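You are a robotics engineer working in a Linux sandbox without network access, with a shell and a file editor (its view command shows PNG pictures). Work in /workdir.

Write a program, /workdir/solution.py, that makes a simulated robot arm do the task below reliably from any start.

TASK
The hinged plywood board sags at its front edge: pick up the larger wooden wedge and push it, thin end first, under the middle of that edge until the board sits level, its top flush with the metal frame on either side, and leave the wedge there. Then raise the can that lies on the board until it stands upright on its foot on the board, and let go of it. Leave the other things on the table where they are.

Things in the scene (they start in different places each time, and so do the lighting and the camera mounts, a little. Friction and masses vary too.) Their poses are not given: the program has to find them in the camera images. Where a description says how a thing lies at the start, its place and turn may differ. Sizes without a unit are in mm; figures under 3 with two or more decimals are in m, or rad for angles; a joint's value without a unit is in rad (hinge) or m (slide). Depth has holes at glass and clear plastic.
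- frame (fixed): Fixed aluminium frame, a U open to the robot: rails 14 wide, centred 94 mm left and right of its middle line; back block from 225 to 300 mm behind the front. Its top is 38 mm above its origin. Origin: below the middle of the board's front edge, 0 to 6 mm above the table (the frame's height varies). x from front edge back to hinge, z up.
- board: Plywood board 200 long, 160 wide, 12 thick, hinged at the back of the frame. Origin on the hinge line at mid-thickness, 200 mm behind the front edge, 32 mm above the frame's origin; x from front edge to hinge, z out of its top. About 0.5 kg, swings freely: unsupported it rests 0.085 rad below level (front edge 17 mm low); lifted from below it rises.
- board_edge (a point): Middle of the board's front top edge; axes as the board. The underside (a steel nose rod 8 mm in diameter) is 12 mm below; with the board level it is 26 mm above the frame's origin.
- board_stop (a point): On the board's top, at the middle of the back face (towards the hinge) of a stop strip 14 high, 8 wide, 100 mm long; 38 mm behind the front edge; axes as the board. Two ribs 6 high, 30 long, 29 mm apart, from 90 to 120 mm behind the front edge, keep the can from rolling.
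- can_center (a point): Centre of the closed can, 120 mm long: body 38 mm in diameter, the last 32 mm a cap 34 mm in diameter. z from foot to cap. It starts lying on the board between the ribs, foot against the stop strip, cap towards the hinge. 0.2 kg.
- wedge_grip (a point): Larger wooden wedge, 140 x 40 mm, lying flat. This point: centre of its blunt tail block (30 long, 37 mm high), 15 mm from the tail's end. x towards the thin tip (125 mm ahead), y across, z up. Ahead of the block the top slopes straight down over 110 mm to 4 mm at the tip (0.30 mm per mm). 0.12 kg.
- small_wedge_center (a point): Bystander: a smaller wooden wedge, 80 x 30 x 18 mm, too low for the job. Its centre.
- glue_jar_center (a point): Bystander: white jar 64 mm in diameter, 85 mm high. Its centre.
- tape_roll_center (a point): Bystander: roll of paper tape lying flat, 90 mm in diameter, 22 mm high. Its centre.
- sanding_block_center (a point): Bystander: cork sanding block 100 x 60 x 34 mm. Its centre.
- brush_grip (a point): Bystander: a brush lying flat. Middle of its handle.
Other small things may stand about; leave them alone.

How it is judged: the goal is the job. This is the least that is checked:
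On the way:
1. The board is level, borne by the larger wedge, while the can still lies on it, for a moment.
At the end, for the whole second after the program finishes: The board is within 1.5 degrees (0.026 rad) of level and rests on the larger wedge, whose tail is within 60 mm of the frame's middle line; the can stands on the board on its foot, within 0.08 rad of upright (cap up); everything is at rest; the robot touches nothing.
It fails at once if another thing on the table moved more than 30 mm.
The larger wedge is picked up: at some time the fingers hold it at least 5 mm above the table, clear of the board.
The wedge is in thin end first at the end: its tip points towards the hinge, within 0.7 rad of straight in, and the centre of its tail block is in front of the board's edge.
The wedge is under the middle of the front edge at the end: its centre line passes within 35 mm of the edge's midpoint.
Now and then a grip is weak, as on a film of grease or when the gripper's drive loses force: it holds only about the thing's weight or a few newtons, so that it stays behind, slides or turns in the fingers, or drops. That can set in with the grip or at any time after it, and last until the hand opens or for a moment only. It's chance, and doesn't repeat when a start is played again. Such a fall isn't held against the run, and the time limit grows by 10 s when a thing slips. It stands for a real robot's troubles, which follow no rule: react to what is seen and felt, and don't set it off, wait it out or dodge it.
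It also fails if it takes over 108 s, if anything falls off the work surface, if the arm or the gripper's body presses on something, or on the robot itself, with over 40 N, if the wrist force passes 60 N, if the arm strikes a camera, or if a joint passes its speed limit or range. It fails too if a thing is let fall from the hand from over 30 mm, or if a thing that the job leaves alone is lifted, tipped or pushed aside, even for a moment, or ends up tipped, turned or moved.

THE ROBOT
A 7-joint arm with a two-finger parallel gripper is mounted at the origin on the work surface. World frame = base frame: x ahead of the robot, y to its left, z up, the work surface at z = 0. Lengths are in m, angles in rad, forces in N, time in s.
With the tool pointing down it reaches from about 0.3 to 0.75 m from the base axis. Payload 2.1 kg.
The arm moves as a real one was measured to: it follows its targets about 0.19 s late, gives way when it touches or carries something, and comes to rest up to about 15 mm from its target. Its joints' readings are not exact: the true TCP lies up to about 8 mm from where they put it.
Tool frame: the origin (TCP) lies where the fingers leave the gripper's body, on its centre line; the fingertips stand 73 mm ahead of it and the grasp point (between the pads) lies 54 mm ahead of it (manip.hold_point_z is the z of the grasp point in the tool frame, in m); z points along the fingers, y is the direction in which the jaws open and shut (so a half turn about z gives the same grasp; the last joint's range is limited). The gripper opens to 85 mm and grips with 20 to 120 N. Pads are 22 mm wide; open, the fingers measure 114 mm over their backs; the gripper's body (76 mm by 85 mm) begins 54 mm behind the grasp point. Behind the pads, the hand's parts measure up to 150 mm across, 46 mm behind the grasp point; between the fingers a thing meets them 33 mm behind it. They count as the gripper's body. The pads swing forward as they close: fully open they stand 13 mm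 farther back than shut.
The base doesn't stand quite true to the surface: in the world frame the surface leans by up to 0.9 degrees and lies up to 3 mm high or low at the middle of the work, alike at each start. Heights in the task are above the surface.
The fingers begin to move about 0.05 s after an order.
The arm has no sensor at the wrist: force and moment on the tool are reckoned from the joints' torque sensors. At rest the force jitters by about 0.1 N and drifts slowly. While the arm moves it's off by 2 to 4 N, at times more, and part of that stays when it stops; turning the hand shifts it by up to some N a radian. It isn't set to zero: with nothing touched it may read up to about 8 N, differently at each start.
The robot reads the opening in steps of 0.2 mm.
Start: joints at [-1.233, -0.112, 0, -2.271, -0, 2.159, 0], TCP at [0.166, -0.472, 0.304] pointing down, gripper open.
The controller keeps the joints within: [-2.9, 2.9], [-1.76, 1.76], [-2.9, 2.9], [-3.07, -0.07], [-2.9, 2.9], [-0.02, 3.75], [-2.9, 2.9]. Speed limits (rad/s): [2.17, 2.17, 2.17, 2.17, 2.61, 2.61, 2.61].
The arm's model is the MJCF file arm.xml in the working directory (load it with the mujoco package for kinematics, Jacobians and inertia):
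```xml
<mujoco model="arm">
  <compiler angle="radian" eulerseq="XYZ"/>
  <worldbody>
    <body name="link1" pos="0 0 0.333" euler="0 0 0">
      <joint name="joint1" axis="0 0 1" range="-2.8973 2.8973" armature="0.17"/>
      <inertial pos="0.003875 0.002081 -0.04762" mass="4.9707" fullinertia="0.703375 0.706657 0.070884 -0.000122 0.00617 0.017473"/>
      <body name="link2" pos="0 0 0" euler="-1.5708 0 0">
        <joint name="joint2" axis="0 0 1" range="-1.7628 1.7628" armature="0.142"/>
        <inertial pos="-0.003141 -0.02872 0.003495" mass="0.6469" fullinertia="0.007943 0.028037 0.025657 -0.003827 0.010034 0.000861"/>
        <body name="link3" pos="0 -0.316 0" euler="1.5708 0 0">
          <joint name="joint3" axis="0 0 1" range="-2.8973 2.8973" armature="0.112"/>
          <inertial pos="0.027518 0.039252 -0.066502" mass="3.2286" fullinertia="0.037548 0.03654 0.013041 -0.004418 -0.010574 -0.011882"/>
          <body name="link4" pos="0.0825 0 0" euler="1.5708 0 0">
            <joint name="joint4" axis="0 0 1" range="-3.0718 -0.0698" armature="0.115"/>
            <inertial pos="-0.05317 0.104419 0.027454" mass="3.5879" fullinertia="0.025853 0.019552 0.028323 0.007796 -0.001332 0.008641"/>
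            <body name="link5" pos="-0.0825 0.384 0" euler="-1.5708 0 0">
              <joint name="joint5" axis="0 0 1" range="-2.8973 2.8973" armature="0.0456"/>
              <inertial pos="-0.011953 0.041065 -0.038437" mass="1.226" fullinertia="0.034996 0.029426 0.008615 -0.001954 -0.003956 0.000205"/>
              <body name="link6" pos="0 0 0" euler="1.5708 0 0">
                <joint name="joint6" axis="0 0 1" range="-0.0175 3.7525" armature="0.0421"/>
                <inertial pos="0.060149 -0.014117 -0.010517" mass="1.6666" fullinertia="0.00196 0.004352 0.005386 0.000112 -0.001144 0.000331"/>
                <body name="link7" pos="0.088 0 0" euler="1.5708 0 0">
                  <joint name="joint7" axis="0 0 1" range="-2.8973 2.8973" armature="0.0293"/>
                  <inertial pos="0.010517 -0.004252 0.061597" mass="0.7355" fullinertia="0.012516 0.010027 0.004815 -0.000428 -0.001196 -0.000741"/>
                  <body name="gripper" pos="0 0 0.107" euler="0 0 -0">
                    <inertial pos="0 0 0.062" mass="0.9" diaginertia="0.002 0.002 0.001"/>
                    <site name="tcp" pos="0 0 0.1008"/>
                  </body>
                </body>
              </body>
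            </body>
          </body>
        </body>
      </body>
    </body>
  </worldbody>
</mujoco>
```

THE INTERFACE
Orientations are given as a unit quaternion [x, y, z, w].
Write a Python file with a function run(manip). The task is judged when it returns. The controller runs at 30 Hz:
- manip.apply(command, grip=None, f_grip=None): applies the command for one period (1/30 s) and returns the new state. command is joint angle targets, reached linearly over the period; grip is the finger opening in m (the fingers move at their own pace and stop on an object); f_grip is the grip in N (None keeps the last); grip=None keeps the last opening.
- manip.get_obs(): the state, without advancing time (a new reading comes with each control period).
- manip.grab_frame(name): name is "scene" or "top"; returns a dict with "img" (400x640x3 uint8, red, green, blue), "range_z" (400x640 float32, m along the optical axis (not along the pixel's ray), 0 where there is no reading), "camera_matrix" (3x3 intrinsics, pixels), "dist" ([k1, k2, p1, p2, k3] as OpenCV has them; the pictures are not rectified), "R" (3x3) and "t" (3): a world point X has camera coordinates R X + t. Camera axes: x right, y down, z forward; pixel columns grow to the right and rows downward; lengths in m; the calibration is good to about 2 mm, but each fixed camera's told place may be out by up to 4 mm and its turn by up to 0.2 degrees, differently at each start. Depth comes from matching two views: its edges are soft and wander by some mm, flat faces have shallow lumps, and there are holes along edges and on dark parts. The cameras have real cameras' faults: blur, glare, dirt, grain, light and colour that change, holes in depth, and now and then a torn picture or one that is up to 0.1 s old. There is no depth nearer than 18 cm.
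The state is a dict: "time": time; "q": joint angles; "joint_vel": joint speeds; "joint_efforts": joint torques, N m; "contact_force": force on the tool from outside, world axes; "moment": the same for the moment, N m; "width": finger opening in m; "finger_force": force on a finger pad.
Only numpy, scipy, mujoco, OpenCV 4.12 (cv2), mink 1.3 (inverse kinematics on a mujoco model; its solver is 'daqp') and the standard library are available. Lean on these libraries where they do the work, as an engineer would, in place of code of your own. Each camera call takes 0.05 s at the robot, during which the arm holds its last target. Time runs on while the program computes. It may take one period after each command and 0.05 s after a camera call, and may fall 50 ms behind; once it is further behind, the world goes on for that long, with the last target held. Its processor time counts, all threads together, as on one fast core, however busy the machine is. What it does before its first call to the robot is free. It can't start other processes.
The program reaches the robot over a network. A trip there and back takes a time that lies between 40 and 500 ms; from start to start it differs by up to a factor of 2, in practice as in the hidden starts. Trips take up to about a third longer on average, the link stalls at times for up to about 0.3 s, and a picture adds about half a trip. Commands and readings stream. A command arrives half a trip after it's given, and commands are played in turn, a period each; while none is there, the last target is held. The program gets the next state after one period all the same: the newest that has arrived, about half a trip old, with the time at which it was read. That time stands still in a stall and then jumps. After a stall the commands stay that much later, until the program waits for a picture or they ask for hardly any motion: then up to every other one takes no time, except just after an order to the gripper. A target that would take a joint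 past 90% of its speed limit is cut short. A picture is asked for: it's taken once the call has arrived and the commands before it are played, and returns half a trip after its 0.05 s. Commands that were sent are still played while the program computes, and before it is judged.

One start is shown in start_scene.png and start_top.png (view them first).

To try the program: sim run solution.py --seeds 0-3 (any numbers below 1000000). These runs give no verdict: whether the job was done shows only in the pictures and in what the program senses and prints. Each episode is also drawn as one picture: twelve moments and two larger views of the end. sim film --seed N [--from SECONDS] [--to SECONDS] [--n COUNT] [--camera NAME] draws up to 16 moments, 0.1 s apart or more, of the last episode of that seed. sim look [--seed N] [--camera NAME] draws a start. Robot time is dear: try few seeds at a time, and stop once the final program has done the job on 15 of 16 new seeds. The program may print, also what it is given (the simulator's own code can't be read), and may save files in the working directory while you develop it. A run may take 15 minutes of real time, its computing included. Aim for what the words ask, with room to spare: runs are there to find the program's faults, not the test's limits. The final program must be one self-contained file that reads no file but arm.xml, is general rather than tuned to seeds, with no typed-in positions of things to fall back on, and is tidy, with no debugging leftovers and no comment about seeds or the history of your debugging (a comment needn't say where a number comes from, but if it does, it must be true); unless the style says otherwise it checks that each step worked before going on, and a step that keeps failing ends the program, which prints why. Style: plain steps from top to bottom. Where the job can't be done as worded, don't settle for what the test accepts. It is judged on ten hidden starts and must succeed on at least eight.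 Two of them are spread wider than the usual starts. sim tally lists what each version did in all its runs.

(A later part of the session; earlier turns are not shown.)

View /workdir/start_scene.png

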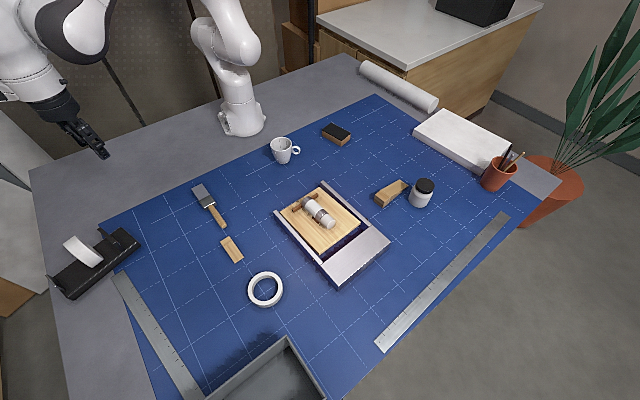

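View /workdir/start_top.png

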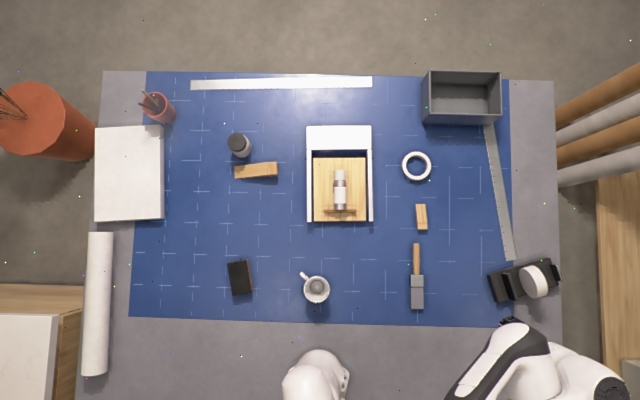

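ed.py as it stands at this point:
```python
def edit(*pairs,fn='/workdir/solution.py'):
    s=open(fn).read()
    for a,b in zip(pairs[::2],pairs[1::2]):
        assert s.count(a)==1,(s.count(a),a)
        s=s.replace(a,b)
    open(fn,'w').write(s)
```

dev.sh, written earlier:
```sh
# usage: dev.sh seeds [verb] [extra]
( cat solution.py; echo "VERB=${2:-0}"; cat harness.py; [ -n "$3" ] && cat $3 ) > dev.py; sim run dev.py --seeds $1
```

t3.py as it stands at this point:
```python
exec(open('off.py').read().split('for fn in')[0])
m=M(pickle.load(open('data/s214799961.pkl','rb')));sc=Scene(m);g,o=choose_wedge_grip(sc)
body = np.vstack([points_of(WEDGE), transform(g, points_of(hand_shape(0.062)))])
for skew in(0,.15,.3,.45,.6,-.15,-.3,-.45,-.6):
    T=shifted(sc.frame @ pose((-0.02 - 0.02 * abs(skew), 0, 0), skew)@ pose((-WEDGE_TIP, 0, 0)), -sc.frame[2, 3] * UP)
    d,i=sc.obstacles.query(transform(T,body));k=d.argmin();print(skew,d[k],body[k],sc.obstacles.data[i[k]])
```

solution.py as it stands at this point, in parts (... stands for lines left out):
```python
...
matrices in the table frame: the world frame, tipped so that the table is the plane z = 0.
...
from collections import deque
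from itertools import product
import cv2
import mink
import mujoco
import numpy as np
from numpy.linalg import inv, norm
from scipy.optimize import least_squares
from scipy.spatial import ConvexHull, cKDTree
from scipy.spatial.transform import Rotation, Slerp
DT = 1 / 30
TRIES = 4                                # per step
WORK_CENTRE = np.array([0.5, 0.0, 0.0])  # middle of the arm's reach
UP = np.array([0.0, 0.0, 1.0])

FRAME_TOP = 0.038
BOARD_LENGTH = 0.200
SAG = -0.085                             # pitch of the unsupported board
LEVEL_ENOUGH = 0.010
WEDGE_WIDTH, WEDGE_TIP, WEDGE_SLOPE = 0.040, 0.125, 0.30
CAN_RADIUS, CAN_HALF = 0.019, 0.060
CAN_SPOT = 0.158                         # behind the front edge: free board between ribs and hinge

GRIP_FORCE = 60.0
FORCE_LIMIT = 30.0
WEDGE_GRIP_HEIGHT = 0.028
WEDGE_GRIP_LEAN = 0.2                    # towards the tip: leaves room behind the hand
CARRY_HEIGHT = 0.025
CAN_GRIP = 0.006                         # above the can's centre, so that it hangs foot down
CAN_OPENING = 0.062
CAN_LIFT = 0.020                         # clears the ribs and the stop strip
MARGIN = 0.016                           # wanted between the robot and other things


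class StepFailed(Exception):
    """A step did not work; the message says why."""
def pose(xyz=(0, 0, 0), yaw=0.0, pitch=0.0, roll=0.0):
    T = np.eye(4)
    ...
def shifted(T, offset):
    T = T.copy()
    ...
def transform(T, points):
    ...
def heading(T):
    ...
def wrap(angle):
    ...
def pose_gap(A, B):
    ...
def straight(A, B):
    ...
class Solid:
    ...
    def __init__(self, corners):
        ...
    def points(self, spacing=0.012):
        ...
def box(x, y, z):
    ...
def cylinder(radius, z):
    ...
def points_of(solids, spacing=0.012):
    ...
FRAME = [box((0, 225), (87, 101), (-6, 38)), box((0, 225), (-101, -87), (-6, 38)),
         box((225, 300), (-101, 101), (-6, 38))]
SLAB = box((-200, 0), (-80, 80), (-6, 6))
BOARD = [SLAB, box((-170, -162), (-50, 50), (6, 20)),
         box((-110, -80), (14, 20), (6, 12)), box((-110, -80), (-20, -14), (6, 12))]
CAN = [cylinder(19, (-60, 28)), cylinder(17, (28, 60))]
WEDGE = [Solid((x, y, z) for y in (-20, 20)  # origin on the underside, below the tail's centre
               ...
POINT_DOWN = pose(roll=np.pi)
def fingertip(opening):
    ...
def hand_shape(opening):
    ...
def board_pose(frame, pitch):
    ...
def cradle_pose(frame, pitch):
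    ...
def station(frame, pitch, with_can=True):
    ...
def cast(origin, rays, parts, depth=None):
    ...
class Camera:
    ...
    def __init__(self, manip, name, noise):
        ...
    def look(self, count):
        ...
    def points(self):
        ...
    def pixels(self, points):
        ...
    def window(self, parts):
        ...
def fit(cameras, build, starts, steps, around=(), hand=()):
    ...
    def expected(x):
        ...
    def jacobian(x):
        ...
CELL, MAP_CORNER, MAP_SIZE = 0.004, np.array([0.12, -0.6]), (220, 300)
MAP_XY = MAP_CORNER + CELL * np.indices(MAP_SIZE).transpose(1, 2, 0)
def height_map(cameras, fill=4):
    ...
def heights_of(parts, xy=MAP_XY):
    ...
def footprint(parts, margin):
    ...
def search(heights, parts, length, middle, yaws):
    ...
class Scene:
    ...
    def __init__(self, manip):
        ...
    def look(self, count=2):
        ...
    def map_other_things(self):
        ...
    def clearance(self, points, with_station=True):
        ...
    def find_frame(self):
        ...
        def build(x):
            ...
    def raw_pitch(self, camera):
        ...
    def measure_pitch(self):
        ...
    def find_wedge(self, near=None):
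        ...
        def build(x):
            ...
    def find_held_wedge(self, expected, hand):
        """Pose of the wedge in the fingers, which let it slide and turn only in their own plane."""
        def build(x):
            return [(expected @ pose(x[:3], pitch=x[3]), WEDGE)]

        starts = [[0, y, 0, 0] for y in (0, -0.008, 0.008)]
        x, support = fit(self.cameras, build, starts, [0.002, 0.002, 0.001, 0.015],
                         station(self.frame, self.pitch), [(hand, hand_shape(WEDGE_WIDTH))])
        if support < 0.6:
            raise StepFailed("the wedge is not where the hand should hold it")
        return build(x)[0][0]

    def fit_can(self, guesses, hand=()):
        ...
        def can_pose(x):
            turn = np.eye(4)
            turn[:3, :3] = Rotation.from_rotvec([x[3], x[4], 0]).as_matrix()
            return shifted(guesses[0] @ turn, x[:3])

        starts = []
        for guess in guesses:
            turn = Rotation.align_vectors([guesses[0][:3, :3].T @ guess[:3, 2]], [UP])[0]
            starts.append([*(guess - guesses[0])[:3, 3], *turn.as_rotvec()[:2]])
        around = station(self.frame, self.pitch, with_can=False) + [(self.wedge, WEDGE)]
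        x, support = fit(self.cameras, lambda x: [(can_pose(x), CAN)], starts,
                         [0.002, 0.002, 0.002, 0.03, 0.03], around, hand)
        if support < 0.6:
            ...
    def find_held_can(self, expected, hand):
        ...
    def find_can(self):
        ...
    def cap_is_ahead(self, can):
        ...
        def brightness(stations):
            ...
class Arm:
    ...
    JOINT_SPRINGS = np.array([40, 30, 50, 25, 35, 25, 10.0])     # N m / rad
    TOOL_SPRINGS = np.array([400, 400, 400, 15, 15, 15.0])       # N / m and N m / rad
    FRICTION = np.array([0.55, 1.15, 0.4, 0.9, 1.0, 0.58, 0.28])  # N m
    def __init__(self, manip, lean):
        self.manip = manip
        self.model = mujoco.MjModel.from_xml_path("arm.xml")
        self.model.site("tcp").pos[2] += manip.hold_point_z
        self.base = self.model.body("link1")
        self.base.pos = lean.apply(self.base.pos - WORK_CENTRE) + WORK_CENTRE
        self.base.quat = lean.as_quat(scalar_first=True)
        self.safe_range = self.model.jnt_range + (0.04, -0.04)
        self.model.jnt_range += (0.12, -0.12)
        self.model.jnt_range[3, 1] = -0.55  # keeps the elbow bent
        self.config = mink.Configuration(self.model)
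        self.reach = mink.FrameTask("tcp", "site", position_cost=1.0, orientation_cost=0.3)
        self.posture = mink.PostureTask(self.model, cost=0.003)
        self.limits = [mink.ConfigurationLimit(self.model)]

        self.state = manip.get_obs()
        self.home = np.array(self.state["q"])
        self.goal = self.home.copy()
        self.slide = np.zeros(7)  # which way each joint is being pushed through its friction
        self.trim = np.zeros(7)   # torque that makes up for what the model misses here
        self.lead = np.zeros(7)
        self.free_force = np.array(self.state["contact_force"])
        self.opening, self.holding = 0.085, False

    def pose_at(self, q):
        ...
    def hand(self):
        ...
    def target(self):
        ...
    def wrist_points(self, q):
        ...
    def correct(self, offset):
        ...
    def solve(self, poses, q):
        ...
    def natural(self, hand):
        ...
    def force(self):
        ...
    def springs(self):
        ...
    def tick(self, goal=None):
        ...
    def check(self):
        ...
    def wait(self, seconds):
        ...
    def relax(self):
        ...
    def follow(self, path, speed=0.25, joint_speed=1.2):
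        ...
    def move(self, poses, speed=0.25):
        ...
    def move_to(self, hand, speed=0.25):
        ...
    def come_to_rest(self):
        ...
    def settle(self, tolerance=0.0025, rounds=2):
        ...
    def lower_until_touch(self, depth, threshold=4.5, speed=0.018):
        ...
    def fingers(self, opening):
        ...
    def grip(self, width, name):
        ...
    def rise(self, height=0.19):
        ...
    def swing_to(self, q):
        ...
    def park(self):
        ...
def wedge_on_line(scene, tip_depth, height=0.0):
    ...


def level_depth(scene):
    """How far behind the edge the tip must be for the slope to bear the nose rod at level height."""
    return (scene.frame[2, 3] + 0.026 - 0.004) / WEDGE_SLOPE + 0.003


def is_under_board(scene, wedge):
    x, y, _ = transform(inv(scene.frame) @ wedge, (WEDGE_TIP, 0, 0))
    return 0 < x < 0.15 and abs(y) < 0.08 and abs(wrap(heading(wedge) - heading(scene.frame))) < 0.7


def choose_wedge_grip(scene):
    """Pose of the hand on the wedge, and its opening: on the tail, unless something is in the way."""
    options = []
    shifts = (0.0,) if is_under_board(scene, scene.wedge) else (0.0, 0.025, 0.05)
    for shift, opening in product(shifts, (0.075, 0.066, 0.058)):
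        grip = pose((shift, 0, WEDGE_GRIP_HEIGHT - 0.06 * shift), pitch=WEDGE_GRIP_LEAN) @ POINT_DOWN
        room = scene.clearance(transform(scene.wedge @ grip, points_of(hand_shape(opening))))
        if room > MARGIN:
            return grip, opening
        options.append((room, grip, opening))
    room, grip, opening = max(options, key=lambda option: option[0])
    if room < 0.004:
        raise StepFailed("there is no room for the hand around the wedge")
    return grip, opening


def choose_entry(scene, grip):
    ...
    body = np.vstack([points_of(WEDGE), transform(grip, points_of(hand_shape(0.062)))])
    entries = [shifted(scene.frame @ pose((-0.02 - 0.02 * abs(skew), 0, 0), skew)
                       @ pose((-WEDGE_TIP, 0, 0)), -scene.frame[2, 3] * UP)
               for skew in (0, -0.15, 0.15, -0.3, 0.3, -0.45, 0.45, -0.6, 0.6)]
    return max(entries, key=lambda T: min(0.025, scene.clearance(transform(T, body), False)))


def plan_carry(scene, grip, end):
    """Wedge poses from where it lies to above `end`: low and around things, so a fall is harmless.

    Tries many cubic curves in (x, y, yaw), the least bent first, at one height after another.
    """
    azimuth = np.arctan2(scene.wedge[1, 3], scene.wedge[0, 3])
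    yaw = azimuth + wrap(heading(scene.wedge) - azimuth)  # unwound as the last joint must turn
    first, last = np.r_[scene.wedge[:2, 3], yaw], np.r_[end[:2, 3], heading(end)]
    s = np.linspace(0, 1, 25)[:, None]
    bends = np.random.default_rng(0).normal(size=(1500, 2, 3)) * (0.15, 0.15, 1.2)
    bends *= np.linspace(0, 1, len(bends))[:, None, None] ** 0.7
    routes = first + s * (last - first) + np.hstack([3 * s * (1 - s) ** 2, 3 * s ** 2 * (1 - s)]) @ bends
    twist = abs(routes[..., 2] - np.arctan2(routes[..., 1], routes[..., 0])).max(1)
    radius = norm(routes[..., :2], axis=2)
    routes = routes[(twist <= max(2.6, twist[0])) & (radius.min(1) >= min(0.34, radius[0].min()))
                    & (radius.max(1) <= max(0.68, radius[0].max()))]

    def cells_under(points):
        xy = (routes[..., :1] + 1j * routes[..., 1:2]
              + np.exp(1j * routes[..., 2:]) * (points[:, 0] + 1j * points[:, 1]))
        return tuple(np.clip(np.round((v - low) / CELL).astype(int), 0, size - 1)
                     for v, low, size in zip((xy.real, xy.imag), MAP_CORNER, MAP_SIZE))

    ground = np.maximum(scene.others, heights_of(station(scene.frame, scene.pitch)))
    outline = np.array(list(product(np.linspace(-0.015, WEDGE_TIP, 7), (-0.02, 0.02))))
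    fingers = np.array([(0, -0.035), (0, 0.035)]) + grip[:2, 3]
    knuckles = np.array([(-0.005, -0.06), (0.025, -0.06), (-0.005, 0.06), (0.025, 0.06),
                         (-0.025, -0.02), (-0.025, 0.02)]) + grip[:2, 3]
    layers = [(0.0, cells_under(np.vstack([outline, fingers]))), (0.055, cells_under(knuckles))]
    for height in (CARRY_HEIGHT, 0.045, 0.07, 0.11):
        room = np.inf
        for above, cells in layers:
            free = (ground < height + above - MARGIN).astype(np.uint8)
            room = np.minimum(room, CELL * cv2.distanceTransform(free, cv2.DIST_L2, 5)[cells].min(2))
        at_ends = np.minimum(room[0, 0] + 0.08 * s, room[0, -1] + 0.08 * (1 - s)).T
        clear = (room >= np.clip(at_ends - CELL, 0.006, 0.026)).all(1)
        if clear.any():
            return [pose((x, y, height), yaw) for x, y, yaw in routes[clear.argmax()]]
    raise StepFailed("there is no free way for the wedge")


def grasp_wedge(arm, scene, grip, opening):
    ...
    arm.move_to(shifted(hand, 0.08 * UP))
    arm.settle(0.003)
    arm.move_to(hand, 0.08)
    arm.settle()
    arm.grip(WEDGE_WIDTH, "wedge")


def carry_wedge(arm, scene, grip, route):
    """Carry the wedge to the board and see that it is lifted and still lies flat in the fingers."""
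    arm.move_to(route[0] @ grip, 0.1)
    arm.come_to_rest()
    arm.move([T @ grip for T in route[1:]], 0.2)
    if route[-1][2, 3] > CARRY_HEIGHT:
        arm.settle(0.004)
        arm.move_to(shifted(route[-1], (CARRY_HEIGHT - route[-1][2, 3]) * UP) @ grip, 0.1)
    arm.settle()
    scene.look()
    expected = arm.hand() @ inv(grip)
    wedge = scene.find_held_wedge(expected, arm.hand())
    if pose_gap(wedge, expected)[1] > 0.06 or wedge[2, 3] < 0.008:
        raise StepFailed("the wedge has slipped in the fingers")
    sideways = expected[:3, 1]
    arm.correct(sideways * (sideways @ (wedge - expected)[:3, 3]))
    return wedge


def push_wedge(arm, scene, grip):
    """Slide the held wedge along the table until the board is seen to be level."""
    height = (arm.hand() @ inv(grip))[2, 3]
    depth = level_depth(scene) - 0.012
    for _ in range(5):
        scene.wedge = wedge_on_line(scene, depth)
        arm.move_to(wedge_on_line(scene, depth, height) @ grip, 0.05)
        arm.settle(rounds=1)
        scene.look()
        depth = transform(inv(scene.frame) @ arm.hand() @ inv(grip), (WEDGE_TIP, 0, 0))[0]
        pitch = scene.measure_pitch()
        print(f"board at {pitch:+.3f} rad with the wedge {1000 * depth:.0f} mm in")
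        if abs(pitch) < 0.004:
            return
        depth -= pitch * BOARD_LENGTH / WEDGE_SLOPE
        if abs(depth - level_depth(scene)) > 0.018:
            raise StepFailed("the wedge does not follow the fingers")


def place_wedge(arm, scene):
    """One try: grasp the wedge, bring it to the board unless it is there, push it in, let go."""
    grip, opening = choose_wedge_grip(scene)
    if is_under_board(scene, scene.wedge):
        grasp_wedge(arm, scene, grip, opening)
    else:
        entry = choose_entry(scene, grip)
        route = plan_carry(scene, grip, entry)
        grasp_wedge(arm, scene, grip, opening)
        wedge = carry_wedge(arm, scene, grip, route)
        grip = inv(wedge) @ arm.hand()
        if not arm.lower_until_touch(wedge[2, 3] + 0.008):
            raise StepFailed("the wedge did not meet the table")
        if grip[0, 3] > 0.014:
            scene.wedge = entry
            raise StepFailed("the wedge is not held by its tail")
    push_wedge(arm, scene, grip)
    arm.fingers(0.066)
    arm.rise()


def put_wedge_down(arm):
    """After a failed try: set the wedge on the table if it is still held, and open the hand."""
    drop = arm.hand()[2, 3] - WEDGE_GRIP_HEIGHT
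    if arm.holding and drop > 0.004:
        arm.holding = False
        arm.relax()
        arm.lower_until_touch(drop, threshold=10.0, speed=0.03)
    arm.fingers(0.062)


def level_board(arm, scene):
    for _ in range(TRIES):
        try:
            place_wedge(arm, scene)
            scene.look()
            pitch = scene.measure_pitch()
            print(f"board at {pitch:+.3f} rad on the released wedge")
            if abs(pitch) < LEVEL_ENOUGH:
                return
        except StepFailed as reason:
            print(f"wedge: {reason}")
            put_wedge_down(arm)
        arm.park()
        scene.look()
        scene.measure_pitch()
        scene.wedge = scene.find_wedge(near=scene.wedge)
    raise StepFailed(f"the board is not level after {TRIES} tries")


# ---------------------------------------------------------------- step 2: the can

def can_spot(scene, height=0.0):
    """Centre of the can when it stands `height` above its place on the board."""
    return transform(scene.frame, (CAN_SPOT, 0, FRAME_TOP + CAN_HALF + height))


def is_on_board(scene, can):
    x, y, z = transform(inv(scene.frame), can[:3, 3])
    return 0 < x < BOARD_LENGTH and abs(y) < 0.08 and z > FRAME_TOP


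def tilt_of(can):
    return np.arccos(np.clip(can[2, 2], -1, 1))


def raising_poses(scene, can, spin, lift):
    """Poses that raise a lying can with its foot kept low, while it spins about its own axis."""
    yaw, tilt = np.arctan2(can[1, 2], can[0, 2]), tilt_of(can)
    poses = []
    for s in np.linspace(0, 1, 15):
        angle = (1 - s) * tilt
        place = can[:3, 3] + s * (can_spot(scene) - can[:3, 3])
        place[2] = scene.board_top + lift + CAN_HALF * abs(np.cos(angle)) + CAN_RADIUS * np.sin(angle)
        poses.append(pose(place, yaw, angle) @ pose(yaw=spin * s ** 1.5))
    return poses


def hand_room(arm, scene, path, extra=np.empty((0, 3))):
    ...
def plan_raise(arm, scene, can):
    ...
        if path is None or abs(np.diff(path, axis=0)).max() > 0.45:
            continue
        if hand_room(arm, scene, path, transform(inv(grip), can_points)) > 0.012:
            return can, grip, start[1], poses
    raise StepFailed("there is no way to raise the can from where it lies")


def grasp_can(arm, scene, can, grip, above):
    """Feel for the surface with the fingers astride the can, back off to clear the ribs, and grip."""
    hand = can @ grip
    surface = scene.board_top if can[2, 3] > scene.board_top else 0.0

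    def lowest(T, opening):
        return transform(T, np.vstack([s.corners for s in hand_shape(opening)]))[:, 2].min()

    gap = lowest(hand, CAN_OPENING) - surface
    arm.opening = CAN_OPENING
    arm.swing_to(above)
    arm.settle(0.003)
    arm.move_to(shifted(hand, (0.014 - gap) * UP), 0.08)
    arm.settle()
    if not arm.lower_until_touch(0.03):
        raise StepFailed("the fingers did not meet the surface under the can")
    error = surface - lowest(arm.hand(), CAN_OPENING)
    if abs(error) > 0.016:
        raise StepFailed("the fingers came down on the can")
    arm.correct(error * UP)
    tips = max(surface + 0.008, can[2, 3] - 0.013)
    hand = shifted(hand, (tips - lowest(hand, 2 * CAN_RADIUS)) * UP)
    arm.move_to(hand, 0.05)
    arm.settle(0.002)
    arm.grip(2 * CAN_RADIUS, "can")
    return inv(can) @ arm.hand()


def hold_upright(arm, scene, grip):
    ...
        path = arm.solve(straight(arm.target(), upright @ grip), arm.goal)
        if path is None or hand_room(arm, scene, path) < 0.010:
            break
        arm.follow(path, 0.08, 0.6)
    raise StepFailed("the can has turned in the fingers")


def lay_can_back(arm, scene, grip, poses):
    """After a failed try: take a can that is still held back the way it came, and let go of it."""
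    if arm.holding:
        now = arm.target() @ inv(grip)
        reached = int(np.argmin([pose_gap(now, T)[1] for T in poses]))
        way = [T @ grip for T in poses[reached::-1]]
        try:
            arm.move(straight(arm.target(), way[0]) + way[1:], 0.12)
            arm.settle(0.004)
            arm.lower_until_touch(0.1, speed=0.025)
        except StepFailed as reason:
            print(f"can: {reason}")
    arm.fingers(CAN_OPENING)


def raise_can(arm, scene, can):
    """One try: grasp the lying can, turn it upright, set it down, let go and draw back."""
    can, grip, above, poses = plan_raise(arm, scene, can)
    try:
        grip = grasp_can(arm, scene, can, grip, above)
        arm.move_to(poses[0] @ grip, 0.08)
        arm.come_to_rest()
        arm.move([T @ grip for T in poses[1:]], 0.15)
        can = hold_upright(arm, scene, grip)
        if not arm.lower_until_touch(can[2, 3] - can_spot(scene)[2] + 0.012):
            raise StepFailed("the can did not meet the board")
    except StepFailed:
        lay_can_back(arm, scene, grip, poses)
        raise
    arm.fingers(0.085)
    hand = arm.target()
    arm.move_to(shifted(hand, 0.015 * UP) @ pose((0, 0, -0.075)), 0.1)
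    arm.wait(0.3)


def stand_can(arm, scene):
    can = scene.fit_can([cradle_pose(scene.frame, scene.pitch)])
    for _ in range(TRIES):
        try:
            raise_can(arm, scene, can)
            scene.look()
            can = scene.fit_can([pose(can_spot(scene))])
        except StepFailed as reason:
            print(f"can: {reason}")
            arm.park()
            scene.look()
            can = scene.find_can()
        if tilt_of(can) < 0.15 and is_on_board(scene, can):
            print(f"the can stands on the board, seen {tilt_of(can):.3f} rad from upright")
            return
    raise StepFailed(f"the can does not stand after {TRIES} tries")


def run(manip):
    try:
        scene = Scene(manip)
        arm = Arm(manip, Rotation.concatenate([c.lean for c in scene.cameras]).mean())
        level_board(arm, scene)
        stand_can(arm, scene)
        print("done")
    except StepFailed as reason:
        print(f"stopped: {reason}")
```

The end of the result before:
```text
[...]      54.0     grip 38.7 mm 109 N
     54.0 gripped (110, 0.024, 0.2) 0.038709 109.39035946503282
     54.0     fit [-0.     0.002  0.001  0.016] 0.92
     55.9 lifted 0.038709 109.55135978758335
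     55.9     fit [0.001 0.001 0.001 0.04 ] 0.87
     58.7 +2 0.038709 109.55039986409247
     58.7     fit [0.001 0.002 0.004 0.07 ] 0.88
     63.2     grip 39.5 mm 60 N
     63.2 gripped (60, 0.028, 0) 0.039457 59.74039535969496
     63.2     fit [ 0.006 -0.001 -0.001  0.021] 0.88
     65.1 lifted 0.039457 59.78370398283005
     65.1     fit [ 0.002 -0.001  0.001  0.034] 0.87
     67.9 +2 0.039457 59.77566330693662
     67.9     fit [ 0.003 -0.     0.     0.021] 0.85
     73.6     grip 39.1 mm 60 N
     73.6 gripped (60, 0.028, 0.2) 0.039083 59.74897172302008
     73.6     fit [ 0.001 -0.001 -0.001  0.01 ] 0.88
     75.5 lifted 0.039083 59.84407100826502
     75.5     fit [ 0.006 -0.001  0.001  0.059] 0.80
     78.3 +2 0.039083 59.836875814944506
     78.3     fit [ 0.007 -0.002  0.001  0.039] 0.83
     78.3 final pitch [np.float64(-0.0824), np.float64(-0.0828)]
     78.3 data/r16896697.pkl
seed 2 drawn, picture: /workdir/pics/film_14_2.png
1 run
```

```bash
cd /workdir; python - <<'E'
from ed import edit
s=open('solution.py').read()
def between(a,b,new):
    global s
    i=s.index(a);j=s.index(b) if b else len(s);s=s[:i]+new+s[j:]
between('def choose_wedge_grip(','def plan_carry(','''def wedge_grip(shift=0.0):
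    """Pose of the hand on the wedge, `shift` ahead of the tail's centre."""
    return pose((shift, 0, WEDGE_GRIP_HEIGHT - 0.06 * shift), pitch=WEDGE_GRIP_LEAN) @ POINT_DOWN


def choose_wedge_grip(scene):
    """Grip and opening for the wedge where it lies: on the tail, unless something is in the way."""
    shifts = (0.0,) if is_under_board(scene, scene.wedge) else (0.0, 0.025, 0.05)
    options = [(wedge_grip(shift), opening) for shift in shifts for opening in (0.075, 0.066, 0.058)]
    rooms = [scene.clearance(transform(scene.wedge @ grip, points_of(hand_shape(opening))))
             for grip, opening in options]
    if max(rooms) < 0.004:
        raise StepFailed("there is no room for the hand around the wedge")
    return options[np.minimum(rooms, MARGIN).argmax()]


def way_in(scene, start, depth):
    """Wedge poses along the table from `start` to `depth`; it is on the middle line halfway in."""
    halfway, end = wedge_on_line(scene, 0.05), wedge_on_line(scene, depth)
    if tip_in_frame(scene, start)[0] > 0.04:
        return straight(start, end)
    return straight(start, halfway) + straight(halfway, end)


def choose_entry(scene):
    """Where to set the wedge down before the edge: straight on, or askew if that leaves more room."""
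    wedge = points_of(WEDGE)
    body = np.vstack([wedge, transform(wedge_grip(), points_of(hand_shape(REGRIP_OPENING), 0.02))])
    entries, rooms = [], []
    for size, side, offset in product((0, 0.2, 0.4, 0.6, 0.8, 1.0), (-1, 1), (0, 0.02, 0.04)):
        tip = pose((-0.018 - 0.02 * np.sin(size), -side * offset, -scene.frame[2, 3]), side * size)
        entry = scene.frame @ tip @ pose((-WEDGE_TIP, 0, 0))
        way = [entry] + way_in(scene, entry, 0.06)
        x, y, _ = np.vstack([transform(inv(scene.frame) @ T, wedge) for T in way]).T
        if not ((x > -0.012) & (abs(y) > 0.072)).any():  # clear of the rails
            entries.append(entry)
            rooms.append(scene.clearance(np.vstack([transform(T, body) for T in way]), False))
            if rooms[-1] > 0.022:
                break
    if max(rooms) < 0.004:
        raise StepFailed("there is no room for the wedge in front of the board")
    return entries[np.argmax(rooms)]


''')
between('def is_under_board(','def wedge_grip(','''def tip_in_frame(scene, wedge):
    return transform(inv(scene.frame) @ wedge, (WEDGE_TIP, 0, 0))


def is_under_board(scene, wedge):
    x, y, _ = tip_in_frame(scene, wedge)
    return 0 < x < 0.15 and abs(y) < 0.08 and abs(wrap(heading(wedge) - heading(scene.frame))) < 1.0


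''')
between('def carry_wedge(','# ---------------------------------------------------------------- step 2','''def carry_wedge(arm, scene, grip, route):
    """Carry the wedge to the board, see that it is off the table, and set it down."""
    arm.move_to(route[0] @ grip, 0.1)
    arm.come_to_rest()
    arm.move([T @ grip for T in route[1:]], 0.2)
    if route[-1][2, 3] > CARRY_HEIGHT:
        arm.settle(0.004)
        arm.move_to(shifted(route[-1], (CARRY_HEIGHT - route[-1][2, 3]) * UP) @ grip, 0.1)
    arm.settle()
    scene.look()
    expected = arm.hand() @ inv(grip)
    wedge = scene.find_held_wedge(expected, arm.hand())
    gap = transform(wedge, WEDGE[0].corners)[:, 2].min()
    if gap < 0.006:
        raise StepFailed("the wedge hangs down to the table")

    # The fingers centre the wedge, so where it is seen sideways is where the hand really is.
    along, sideways = expected[:3, 0], expected[:3, 1]
    seen_off = (wedge - expected)[:3, 3]
    arm.correct(sideways * (sideways @ seen_off))
    entry = shifted(route[-1], along * min(0.0, along @ seen_off) - route[-1][2, 3] * UP)
    arm.move_to(shifted(route[-1], (CARRY_HEIGHT - route[-1][2, 3] - gap + 0.008) * UP) @ grip, 0.04)
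    arm.come_to_rest()
    arm.lower_until_touch(0.018)
    return shifted(route[-1], -route[-1][2, 3] * UP)


def regrip_wedge(arm, scene):
    """Let the wedge lie flat, however it sat in the fingers, and take it by the tail."""
    arm.fingers(REGRIP_OPENING)
    arm.move_to(scene.wedge @ wedge_grip(), 0.06)
    arm.settle(0.003)
    arm.grip(WEDGE_WIDTH, "wedge")


def push_wedge(arm, scene):
    """Slide the held wedge along the table until the board is seen to be level."""
    grip = wedge_grip()
    grip[2, 3] = arm.hand()[2, 3]
    depth = level_depth(scene) - 0.008
    for _ in range(4):
        way = way_in(scene, arm.target() @ inv(grip), depth)
        scene.wedge = way[-1]
        arm.move([T @ grip for T in way], 0.06)
        arm.settle(0.003, rounds=1)
        scene.look()
        pitch = scene.measure_pitch()
        print(f"board at {pitch:+.3f} rad with the wedge {1000 * depth:.0f} mm in")
        if abs(pitch) < 0.004:
            return
        depth -= pitch * BOARD_LENGTH / WEDGE_SLOPE
        if abs(depth - level_depth(scene)) > 0.018 or depth > WEDGE_TIP - 0.018:
            raise StepFailed("the wedge does not follow the fingers")


def place_wedge(arm, scene):
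    """One try: grasp the wedge, bring it to the board unless it is there, push it in, let go."""
    grip, opening = choose_wedge_grip(scene)
    if is_under_board(scene, scene.wedge):
        grasp_wedge(arm, scene, grip, opening)
    else:
        route = plan_carry(scene, grip, choose_entry(scene))
        grasp_wedge(arm, scene, grip, opening)
        scene.wedge = carry_wedge(arm, scene, grip, route)
        regrip_wedge(arm, scene)
    push_wedge(arm, scene)
    arm.fingers(0.066)
    arm.rise()
    scene.look()
    pitch = scene.measure_pitch()
    print(f"board at {pitch:+.3f} rad on the released wedge")
    if abs(pitch) > LEVEL_ENOUGH:
        raise StepFailed("the board is not level")


def put_wedge_down(arm):
    """After a failed try: set the wedge on the table if it is still held, and open the hand."""
    drop = arm.hand()[2, 3] - WEDGE_GRIP_HEIGHT
    if arm.holding and drop > 0.006:
        arm.holding = False
        arm.relax()
        arm.lower_until_touch(drop, threshold=10.0, speed=0.03)
    arm.fingers(REGRIP_OPENING)


def look_for_wedge(arm, scene):
    arm.park()
    scene.look()
    scene.measure_pitch()
    scene.wedge = scene.find_wedge(near=scene.wedge)


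def level_board(arm, scene):
    for attempt in range(TRIES):
        if attempt > 0:
            look_for_wedge(arm, scene)
        try:
            return place_wedge(arm, scene)
        except StepFailed as reason:
            print(f"wedge: {reason}")
            put_wedge_down(arm)
    raise StepFailed(f"the board is not level after {TRIES} tries")


''')
between('def grasp_can(','def lay_can_back(','''def lowest_point(hand, opening):
    return transform(hand, np.vstack([solid.corners for solid in hand_shape(opening)]))[:, 2].min()


def feel_board(arm, scene, hand):
    """Touch the board with the fingers astride the can, to learn the hand's true height."""
    arm.move_to(shifted(hand, (scene.board_top + 0.014 - lowest_point(hand, CAN_OPENING)) * UP), 0.08)
    arm.settle()
    if not arm.lower_until_touch(0.03):
        raise StepFailed("the fingers did not meet the board")
    error = scene.board_top - lowest_point(arm.hand(), CAN_OPENING)
    if abs(error) > 0.016:
        raise StepFailed("the fingers came down on the can")
    arm.correct(error * UP)
    arm.height_known = True


def grasp_can(arm, scene, can, grip, above):
    """Grip the lying can with the fingertips below its axis but above the ribs."""
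    hand = can @ grip
    hand = shifted(hand, (can[2, 3] - 0.011 - lowest_point(hand, 2 * CAN_RADIUS)) * UP)
    arm.opening = CAN_OPENING
    arm.swing_to(above)
    arm.settle(0.004)
    if not arm.height_known:
        feel_board(arm, scene, hand)
    arm.move_to(hand, 0.06)
    arm.settle(0.002)
    arm.grip(2 * CAN_RADIUS, "can")
    return inv(can) @ arm.hand()


def hold_upright(arm, scene, grip):
    """Look at the can in the hand and move the hand until the can hangs upright over its place.

    Updates `grip` to what is seen, and returns the height of the can's foot above the board.
    """
    for corrections_left in (2, 1, 0):
        arm.settle()
        scene.look()
        can = scene.find_held_can(arm.hand() @ inv(grip), arm.hand())
        grip[:] = inv(can) @ arm.hand()
        foot = transform(can, (0, 0, -CAN_HALF)) - can_spot(scene, -CAN_HALF)
        tilt, off = tilt_of(can), norm(foot[:2])
        print(f"can held {tilt:.3f} rad from upright, {1000 * off:.0f} mm from its place")
        if (tilt < 0.07 and off < 0.010) or not corrections_left:
            break
        upright = pose(can_spot(scene, 0.015))
        upright[:3, :3] = Rotation.align_vectors([UP], [can[:3, 2]])[0].as_matrix() @ can[:3, :3]
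        path = arm.solve(straight(arm.target(), upright @ grip), arm.goal)
        if path is None or hand_room(arm, scene, path) < 0.010:
            break
        arm.follow(path, 0.08, 0.6)
    if tilt > 0.18 or off > 0.018:  # a can tilted less than this rocks back onto its foot
        raise StepFailed("the can has turned in the fingers")
    return foot[2]


''')
between('def raise_can(',None,'''def raise_can(arm, scene, can):
    """One try: grasp the lying can, turn it upright, set it down, let go and draw back."""
    can, grip, above, poses = plan_raise(arm, scene, can)
    try:
        grip = grasp_can(arm, scene, can, grip, above)
        arm.move_to(poses[0] @ grip, 0.08)
        arm.come_to_rest()
        arm.move([T @ grip for T in poses[1:]], 0.15)
        gap = hold_upright(arm, scene, grip)
        arm.lower_until_touch(max(gap, 0.0) + 0.012)
    except StepFailed:
        lay_can_back(arm, scene, grip, poses)
        raise
    arm.fingers(0.085)
    arm.move_to(shifted(arm.target(), 0.015 * UP) @ pose((0, 0, -0.075)), 0.1)
    arm.come_to_rest()
    scene.look()
    if not is_standing(scene, scene.fit_can([pose(can_spot(scene))])):
        raise StepFailed("the can did not stay upright")


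def stand_can(arm, scene):
    can = cradle_pose(scene.frame, scene.pitch)
    seen = scene.fit_can([can])
    if pose_gap(can, seen)[0] > 0.005:
        can = seen
    for _ in range(TRIES):
        try:
            return raise_can(arm, scene, can)
        except StepFailed as reason:
            print(f"can: {reason}")
        arm.park()
        scene.look()
        can = scene.find_can()
        if is_standing(scene, can):
            return
    raise StepFailed(f"the can does not stand after {TRIES} tries")


# ---------------------------------------------------------------- the job

def run(manip):
    try:
        scene = Scene(manip)
        arm = Arm(manip, Rotation.concatenate([camera.lean for camera in scene.cameras]).mean())
        level_board(arm, scene)
        stand_can(arm, scene)
        if abs(scene.measure_pitch()) > 1.5 * LEVEL_ENOUGH:
            print("the board has left level while the can was raised")
            look_for_wedge(arm, scene)
            level_board(arm, scene)
            arm.park()
            scene.look()
            stand_again = scene.find_can()
        print(f"done: the can stands, the board is at {scene.pitch:+.3f} rad")
    except StepFailed as reason:
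        print(f"stopped: {reason}")
''')
open('solution.py','w').write(s)
edit('''            arm.park()
            scene.look()
            stand_again = scene.find_can()
''','''            if not is_standing(scene, scene.find_can()):
                raise StepFailed("the can fell while the board was levelled again")
''',
'''    along, sideways = expected[:3, 0], expected[:3, 1]
    seen_off = (wedge - expected)[:3, 3]
    arm.correct(sideways * (sideways @ seen_off))
    entry = shifted(route[-1], along * min(0.0, along @ seen_off) - route[-1][2, 3] * UP)
    arm.move_to(shifted(route[-1], (CARRY_HEIGHT - route[-1][2, 3] - gap + 0.008) * UP) @ grip, 0.04)
    arm.come_to_rest()
    arm.lower_until_touch(0.018)
    return shifted(route[-1], -route[-1][2, 3] * UP)
''','''    sideways = expected[:3, 1]
    arm.correct(sideways * (sideways @ (wedge - expected)[:3, 3]))
    entry = shifted(route[-1], -route[-1][2, 3] * UP)
    arm.move_to(shifted(entry, (CARRY_HEIGHT - gap + 0.006) * UP) @ grip, 0.04)
    arm.lower_until_touch(0.020)
    return entry
''',
'CARRY_HEIGHT = 0.025\n','CARRY_HEIGHT = 0.025\nREGRIP_OPENING = 0.054\n','CAN_OPENING = 0.062','CAN_OPENING = 0.070','CAN_SPOT = 0.158','CAN_SPOT = 0.161',
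'        self.opening, self.holding = 0.085, False\n','        self.opening, self.holding, self.height_known = 0.085, False, False\n',
'''def raising_poses(''','''def is_standing(scene, can):
    return tilt_of(can) < 0.12 and is_on_board(scene, can)


def raising_poses(''',
'''        if support < 0.6:
            raise StepFailed("the can is''','''        if support < 0.55:
            raise StepFailed("the can is''')
E
cat > t3.py <<'E'
exec(open('off.py').read().split('for fn in')[0])
m=M(pickle.load(open('data/s214799961.pkl','rb')));sc=Scene(m);g,o=choose_wedge_grip(sc);arm=Arm(m,sc.top.lean)
body = np.vstack([points_of(WEDGE), transform(g, points_of(hand_shape(REGRIP_OPENING)))])
for x in(.478,.46,.44):
 for y,yaw in((.035,.05),(0,0),(.07,0),(-.03,-.2),(.1,.3),(.05,-.3)):
  sc.frame=pose((x,y,.003),yaw);t=time.time()
  try:
    e=choose_entry(sc);r=plan_carry(sc,g,e);w=way_in(sc,e,.08);p=arm.solve([sc.wedge@g]+[T@g for T in r+[e]+w],arm.natural(sc.wedge@g))
    print(x,y,yaw,'skew %.1f'%(heading(e)-yaw),tip_in_frame(sc,e),'room %.3f'%min(sc.clearance(transform(T,body),False) for T in [e]+w),r[0][2,3],'%.1fs'%(time.time()-t),None if p is None else p[:,3].min())
  except StepFailed as ex: print(x,y,yaw,ex)
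E
OMP_NUM_THREADS=1 python t3.py; bash dev.sh 3-6
```

```text
0.478 0.035 0.05 skew 0.6 [-0.029 -0.04  -0.003] room 0.025 0.025 0.9s -2.7355665956395514
0.478 0 0 skew 0.4 [-0.026 -0.04  -0.003] room 0.025 0.045 0.8s -2.7437669509860805
0.478 0.07 0 skew -0.6 [-0.029  0.    -0.003] room 0.025 0.07 0.7s -2.6962519930113262
0.478 -0.03 -0.2 skew 0.6 [-0.029 -0.02  -0.003] room 0.023 0.045 0.9s -2.762808668048946
0.478 0.1 0.3 skew 0.2 [-0.022 -0.04  -0.003] room 0.022 0.025 0.5s -2.700709333354063
0.478 0.05 -0.3 skew -0.0 [-0.018  0.04  -0.003] room 0.028 0.045 0.2s -2.7454124269609177
0.46 0.035 0.05 skew 0.8 [-0.032 -0.04  -0.003] room 0.022 0.045 1.3s -2.755003466793406
0.46 0 0 skew 0.6 [-0.029 -0.04  -0.003] room 0.023 0.045 1.1s -2.7788982347498794
0.46 0.07 0 skew -1.0 [-0.035  0.    -0.003] room 0.019 0.045 1.5s -2.766237118264614
0.46 -0.03 -0.2 skew 0.8 [-0.032 -0.02  -0.003] room 0.025 0.045 1.5s -2.7960258326888163
0.46 0.1 0.3 skew 0.8 [-0.032 -0.02  -0.003] room 0.026 0.025 1.3s -2.703065823624537
0.46 0.05 -0.3 skew -0.6 [-0.029 -0.    -0.003] room 0.028 0.07 0.9s -2.704836121233828
0.44 0.035 0.05 skew 1.0 [-0.035 -0.04  -0.003] room 0.014 0.045 2.1s -2.780087251428685
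0.44 0 0 skew 1.0 [-0.035 -0.04  -0.003] room 0.023 0.045 2.2s -2.7727514648503107
0.44 0.07 0 skew -1.0 [-0.035  0.    -0.003] room 0.009 0.045 1.7s -2.7554258931351487
0.44 -0.03 -0.2 skew 1.0 [-0.035 -0.04  -0.003] room 0.023 0.045 2.0s -2.8372654766916034
0.44 0.1 0.3 skew 1.0 [-0.035 -0.04  -0.003] room 0.024 0.025 2.2s -2.7764517056571556
0.44 0.05 -0.3 skew -0.8 [-0.032 -0.    -0.003] room 0.019 0.07 1.5s -2.7279458283383247
seed 3: ran (57.24 s, 1.45 s of it while the program computed)
  peaks (forces smoothed over 0.04 s; joint_speed as a share of its limit): {'wrist_N': 8.67, 'joint_speed': 0.6}
  printed:
      0.0     fit [ 0.449 -0.335  1.294] 0.93
      0.0     choose_wedge_grip [0.    0.    0.028] 0.075 frame [0.478 0.035 0.004] 0.05
      0.0     plan_carry h 0.025 skew 0.60
     10.5     grip 39.3 mm 61 N
     16.5     fit [-0.008  0.004 -0.001 -0.019] 0.88
     16.5     correct [-2.333  3.05  -0.006]
     20.2     lower_until_touch 1.5s True err [ 2.2 -0.6  0.2] ang 0.007 F [-2.  -0.7  0.7] z 0.0269
     22.8     grip 39.3 mm 60 N
     27.9 board at -0.026 rad with the wedge 81 mm in
     30.3 board at +0.002 rad with the wedge 98 mm in
     33.3 board at -0.001 rad on the released wedge
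     33.3     fit [ 0.001 -0.     0.     0.003 -0.012] 0.90
     39.6     lower_until_touch 1.5s True err [0.1 0.  0. ] ang 0.000 F [-1.7 -0.1  3.5] z 0.0598
     39.6     correct [-0.   -0.   -3.15]
     41.7     grip 36.1 mm 60 N
     47.1     fit [-0.003 -0.001  0.001 -0.027 -0.019] 0.84
     47.1 can held 0.033 rad from upright, 4 mm from its place
     50.6     lower_until_touch 3.4s True err [ 0.9 -0.   0.1] ang 0.002 F [-0.5 -1.7 -0.6] z 0.1102
     53.1     fit [-0.003 -0.001  0.002  0.023  0.003] 0.84
     53.1 done: the can stands, the board is at -0.001 rad
     53.1 final pitch [np.float64(-0.0003), np.float64(0.0003)]
     53.1 data/r17217775.pkl
seed 4: ran (56.73 s, 0.81 s of it while the program computed)
  peaks (forces smoothed over 0.04 s; joint_speed as a share of its limit): {'wrist_N': 7.51, 'joint_speed': 0.58}
  printed:
      0.0     fit [0.51  0.403 4.929] 0.92
      0.0     choose_wedge_grip [0.    0.    0.028] 0.075 frame [0.526 0.114 0.005] -0.24
      0.0     plan_carry h 0.025 skew 0.00
     10.5     grip 39.6 mm 61 N
     16.2     fit [-0.003  0.007 -0.003 -0.052] 0.82
     16.2     correct [1.619 6.679 0.001]
     19.8     lower_until_touch 1.6s True err [1.5 0.5 0. ] ang 0.003 F [ 2.6 -0.   2.5] z 0.0272
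     21.8     grip 39.6 mm 60 N
     25.6 board at -0.025 rad with the wedge 85 mm in
     28.0 board at +0.001 rad with the wedge 101 mm in
     31.0 board at -0.001 rad on the released wedge
     31.0     fit [ 0.002 -0.     0.001  0.004  0.003] 0.90
     38.0     lower_until_touch 1.6s True err [-0.   0.  -0.2] ang 0.000 F [4.8 0.1 1.8] z 0.0606
     38.0     correct [-0.    -0.    -2.698]
     39.5     grip 36.1 mm 60 N
     44.5     fit [-0.008 -0.002  0.007 -0.079 -0.026] 0.81
     44.5 can held 0.084 rad from upright, 12 mm from its place
     46.9     fit [-0.002 -0.001 -0.001  0.02   0.001] 0.81
     46.9 can held 0.016 rad from upright, 1 mm from its place
     49.9     lower_until_touch 3.0s True err [0.8 0.1 0.1] ang 0.001 F [1.2 2.7 2.8] z 0.1067
     52.6     fit [ 0.001  0.     0.001 -0.007  0.008] 0.87
     52.6 done: the can stands, the board is at -0.002 rad
     52.6 final pitch [np.float64(0.0054), np.float64(-0.0024)]
     52.6 data/r17222524.pkl
seed 5: ran (54.92 s, 1.3 s of it while the program computed)
  peaks (forces smoothed over 0.04 s; joint_speed as a share of its limit): {'wrist_N': 5.92, 'joint_speed': 0.57}
  printed:
      0.0     fit [0.577 0.313 4.122] 0.93
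      0.0     choose_wedge_grip [0.05  0.    0.025] 0.075 frame [0.588 0.049 0.002] -0.12
      0.0     plan_carry h 0.025 skew 0.00
     10.8     grip 38.9 mm 62 N
     15.8     fit [-0.01   0.004  0.003  0.025] 0.88
     15.8     correct [0.453 3.712 0.002]
     19.2     lower_until_touch 1.5s True err [2.  0.  0.1] ang 0.006 F [-0.6 -2.3  0.4] z 0.0243
     22.1     grip 39.1 mm 61 N
     25.6 board at -0.027 rad with the wedge 75 mm in
     27.7 board at +0.002 rad with the wedge 93 mm in
     30.4 board at -0.008 rad on the released wedge
     30.4     fit [-0.     0.     0.001 -0.005 -0.004] 0.93
     36.6     lower_until_touch 1.4s True err [ 0.1  0.  -0. ] ang 0.000 F [ 1.6 -1.1  3. ] z 0.0582
     36.6     correct [-0.    -0.    -3.555]
     38.7     grip 36.1 mm 60 N
     43.8     fit [-0.007 -0.001  0.001 -0.055 -0.031] 0.78
     43.8 can held 0.061 rad from upright, 10 mm from its place
     45.9     fit [-0.    -0.    -0.     0.03   0.011] 0.81
     45.9 can held 0.029 rad from upright, 1 mm from its place
     48.8     lower_until_touch 2.9s True err [1.1 0.1 0. ] ang 0.002 F [-1.1  1.3 -2.3] z 0.1073
     51.3     fit [ 0.002  0.002 -0.     0.003 -0.009] 0.88
     51.3 done: the can stands, the board is at -0.005 rad
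     51.3 final pitch [np.float64(-0.0045), np.float64(-0.0043)]
     51.3 data/r17216157.pkl
seed 6: ran (50.28 s, 1.0 s of it while the program computed)
  peaks (forces smoothed over 0.04 s; joint_speed as a share of its limit): {'wrist_N': 8.33, 'joint_speed': 0.59}
  printed:
      0.0     fit [ 0.471 -0.212  4.962] 0.94
      0.0     choose_wedge_grip [0.    0.    0.028] 0.075 frame [0.526 0.066 0.001] -0.07
      0.0     plan_carry h 0.025 skew 0.00
      8.7     grip 39.1 mm 61 N
     13.5     fit [-0.002  0.002 -0.001 -0.015] 0.94
     13.5     correct [0.112 1.661 0.005]
     16.9     lower_until_touch 1.6s True err [ 0.8  0.1 -0. ] ang 0.006 F [-4.2 -1.3  1.2] z 0.0275
     18.9     grip 39.1 mm 62 N
     22.3 board at -0.022 rad with the wedge 73 mm in
     24.4 board at +0.003 rad with the wedge 87 mm in
     27.1 board at +0.002 rad on the released wedge
     27.1     fit [-0.001 -0.001  0.001 -0.013  0.012] 0.91
     33.4     lower_until_touch 1.5s True err [0.1 0.  0.2] ang 0.000 F [-5.8  0.3  4. ] z 0.0571
     33.4     correct [-0.    -0.    -2.762]
     35.3     grip 36.1 mm 62 N
     40.7     fit [-0.01   0.002  0.002 -0.017 -0.036] 0.79
     40.7 can held 0.038 rad from upright, 9 mm from its place
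     44.0     lower_until_touch 3.3s True err [ 0.8 -0.1  0. ] ang 0.001 F [ 0.2 -2.7  1.3] z 0.1050
     46.5     fit [-0.008 -0.001  0.001  0.002 -0.014] 0.87
     46.5 done: the can stands, the board is at +0.002 rad
     46.5 final pitch [np.float64(-0.0039), np.float64(0.0014)]
     46.5 data/r17199334.pkl
seed 3 drawn, picture: /workdir/pics/film_18_3.png
seed 4 drawn, picture: /workdir/pics/film_18_4.png
seed 5 drawn, picture: /workdir/pics/film_18_5.png
seed 6 drawn, picture: /workdir/pics/film_18_6.png
4 run
```

View /workdir/pics/film_18_3.png

View /workdir/pics/film_18_5.png

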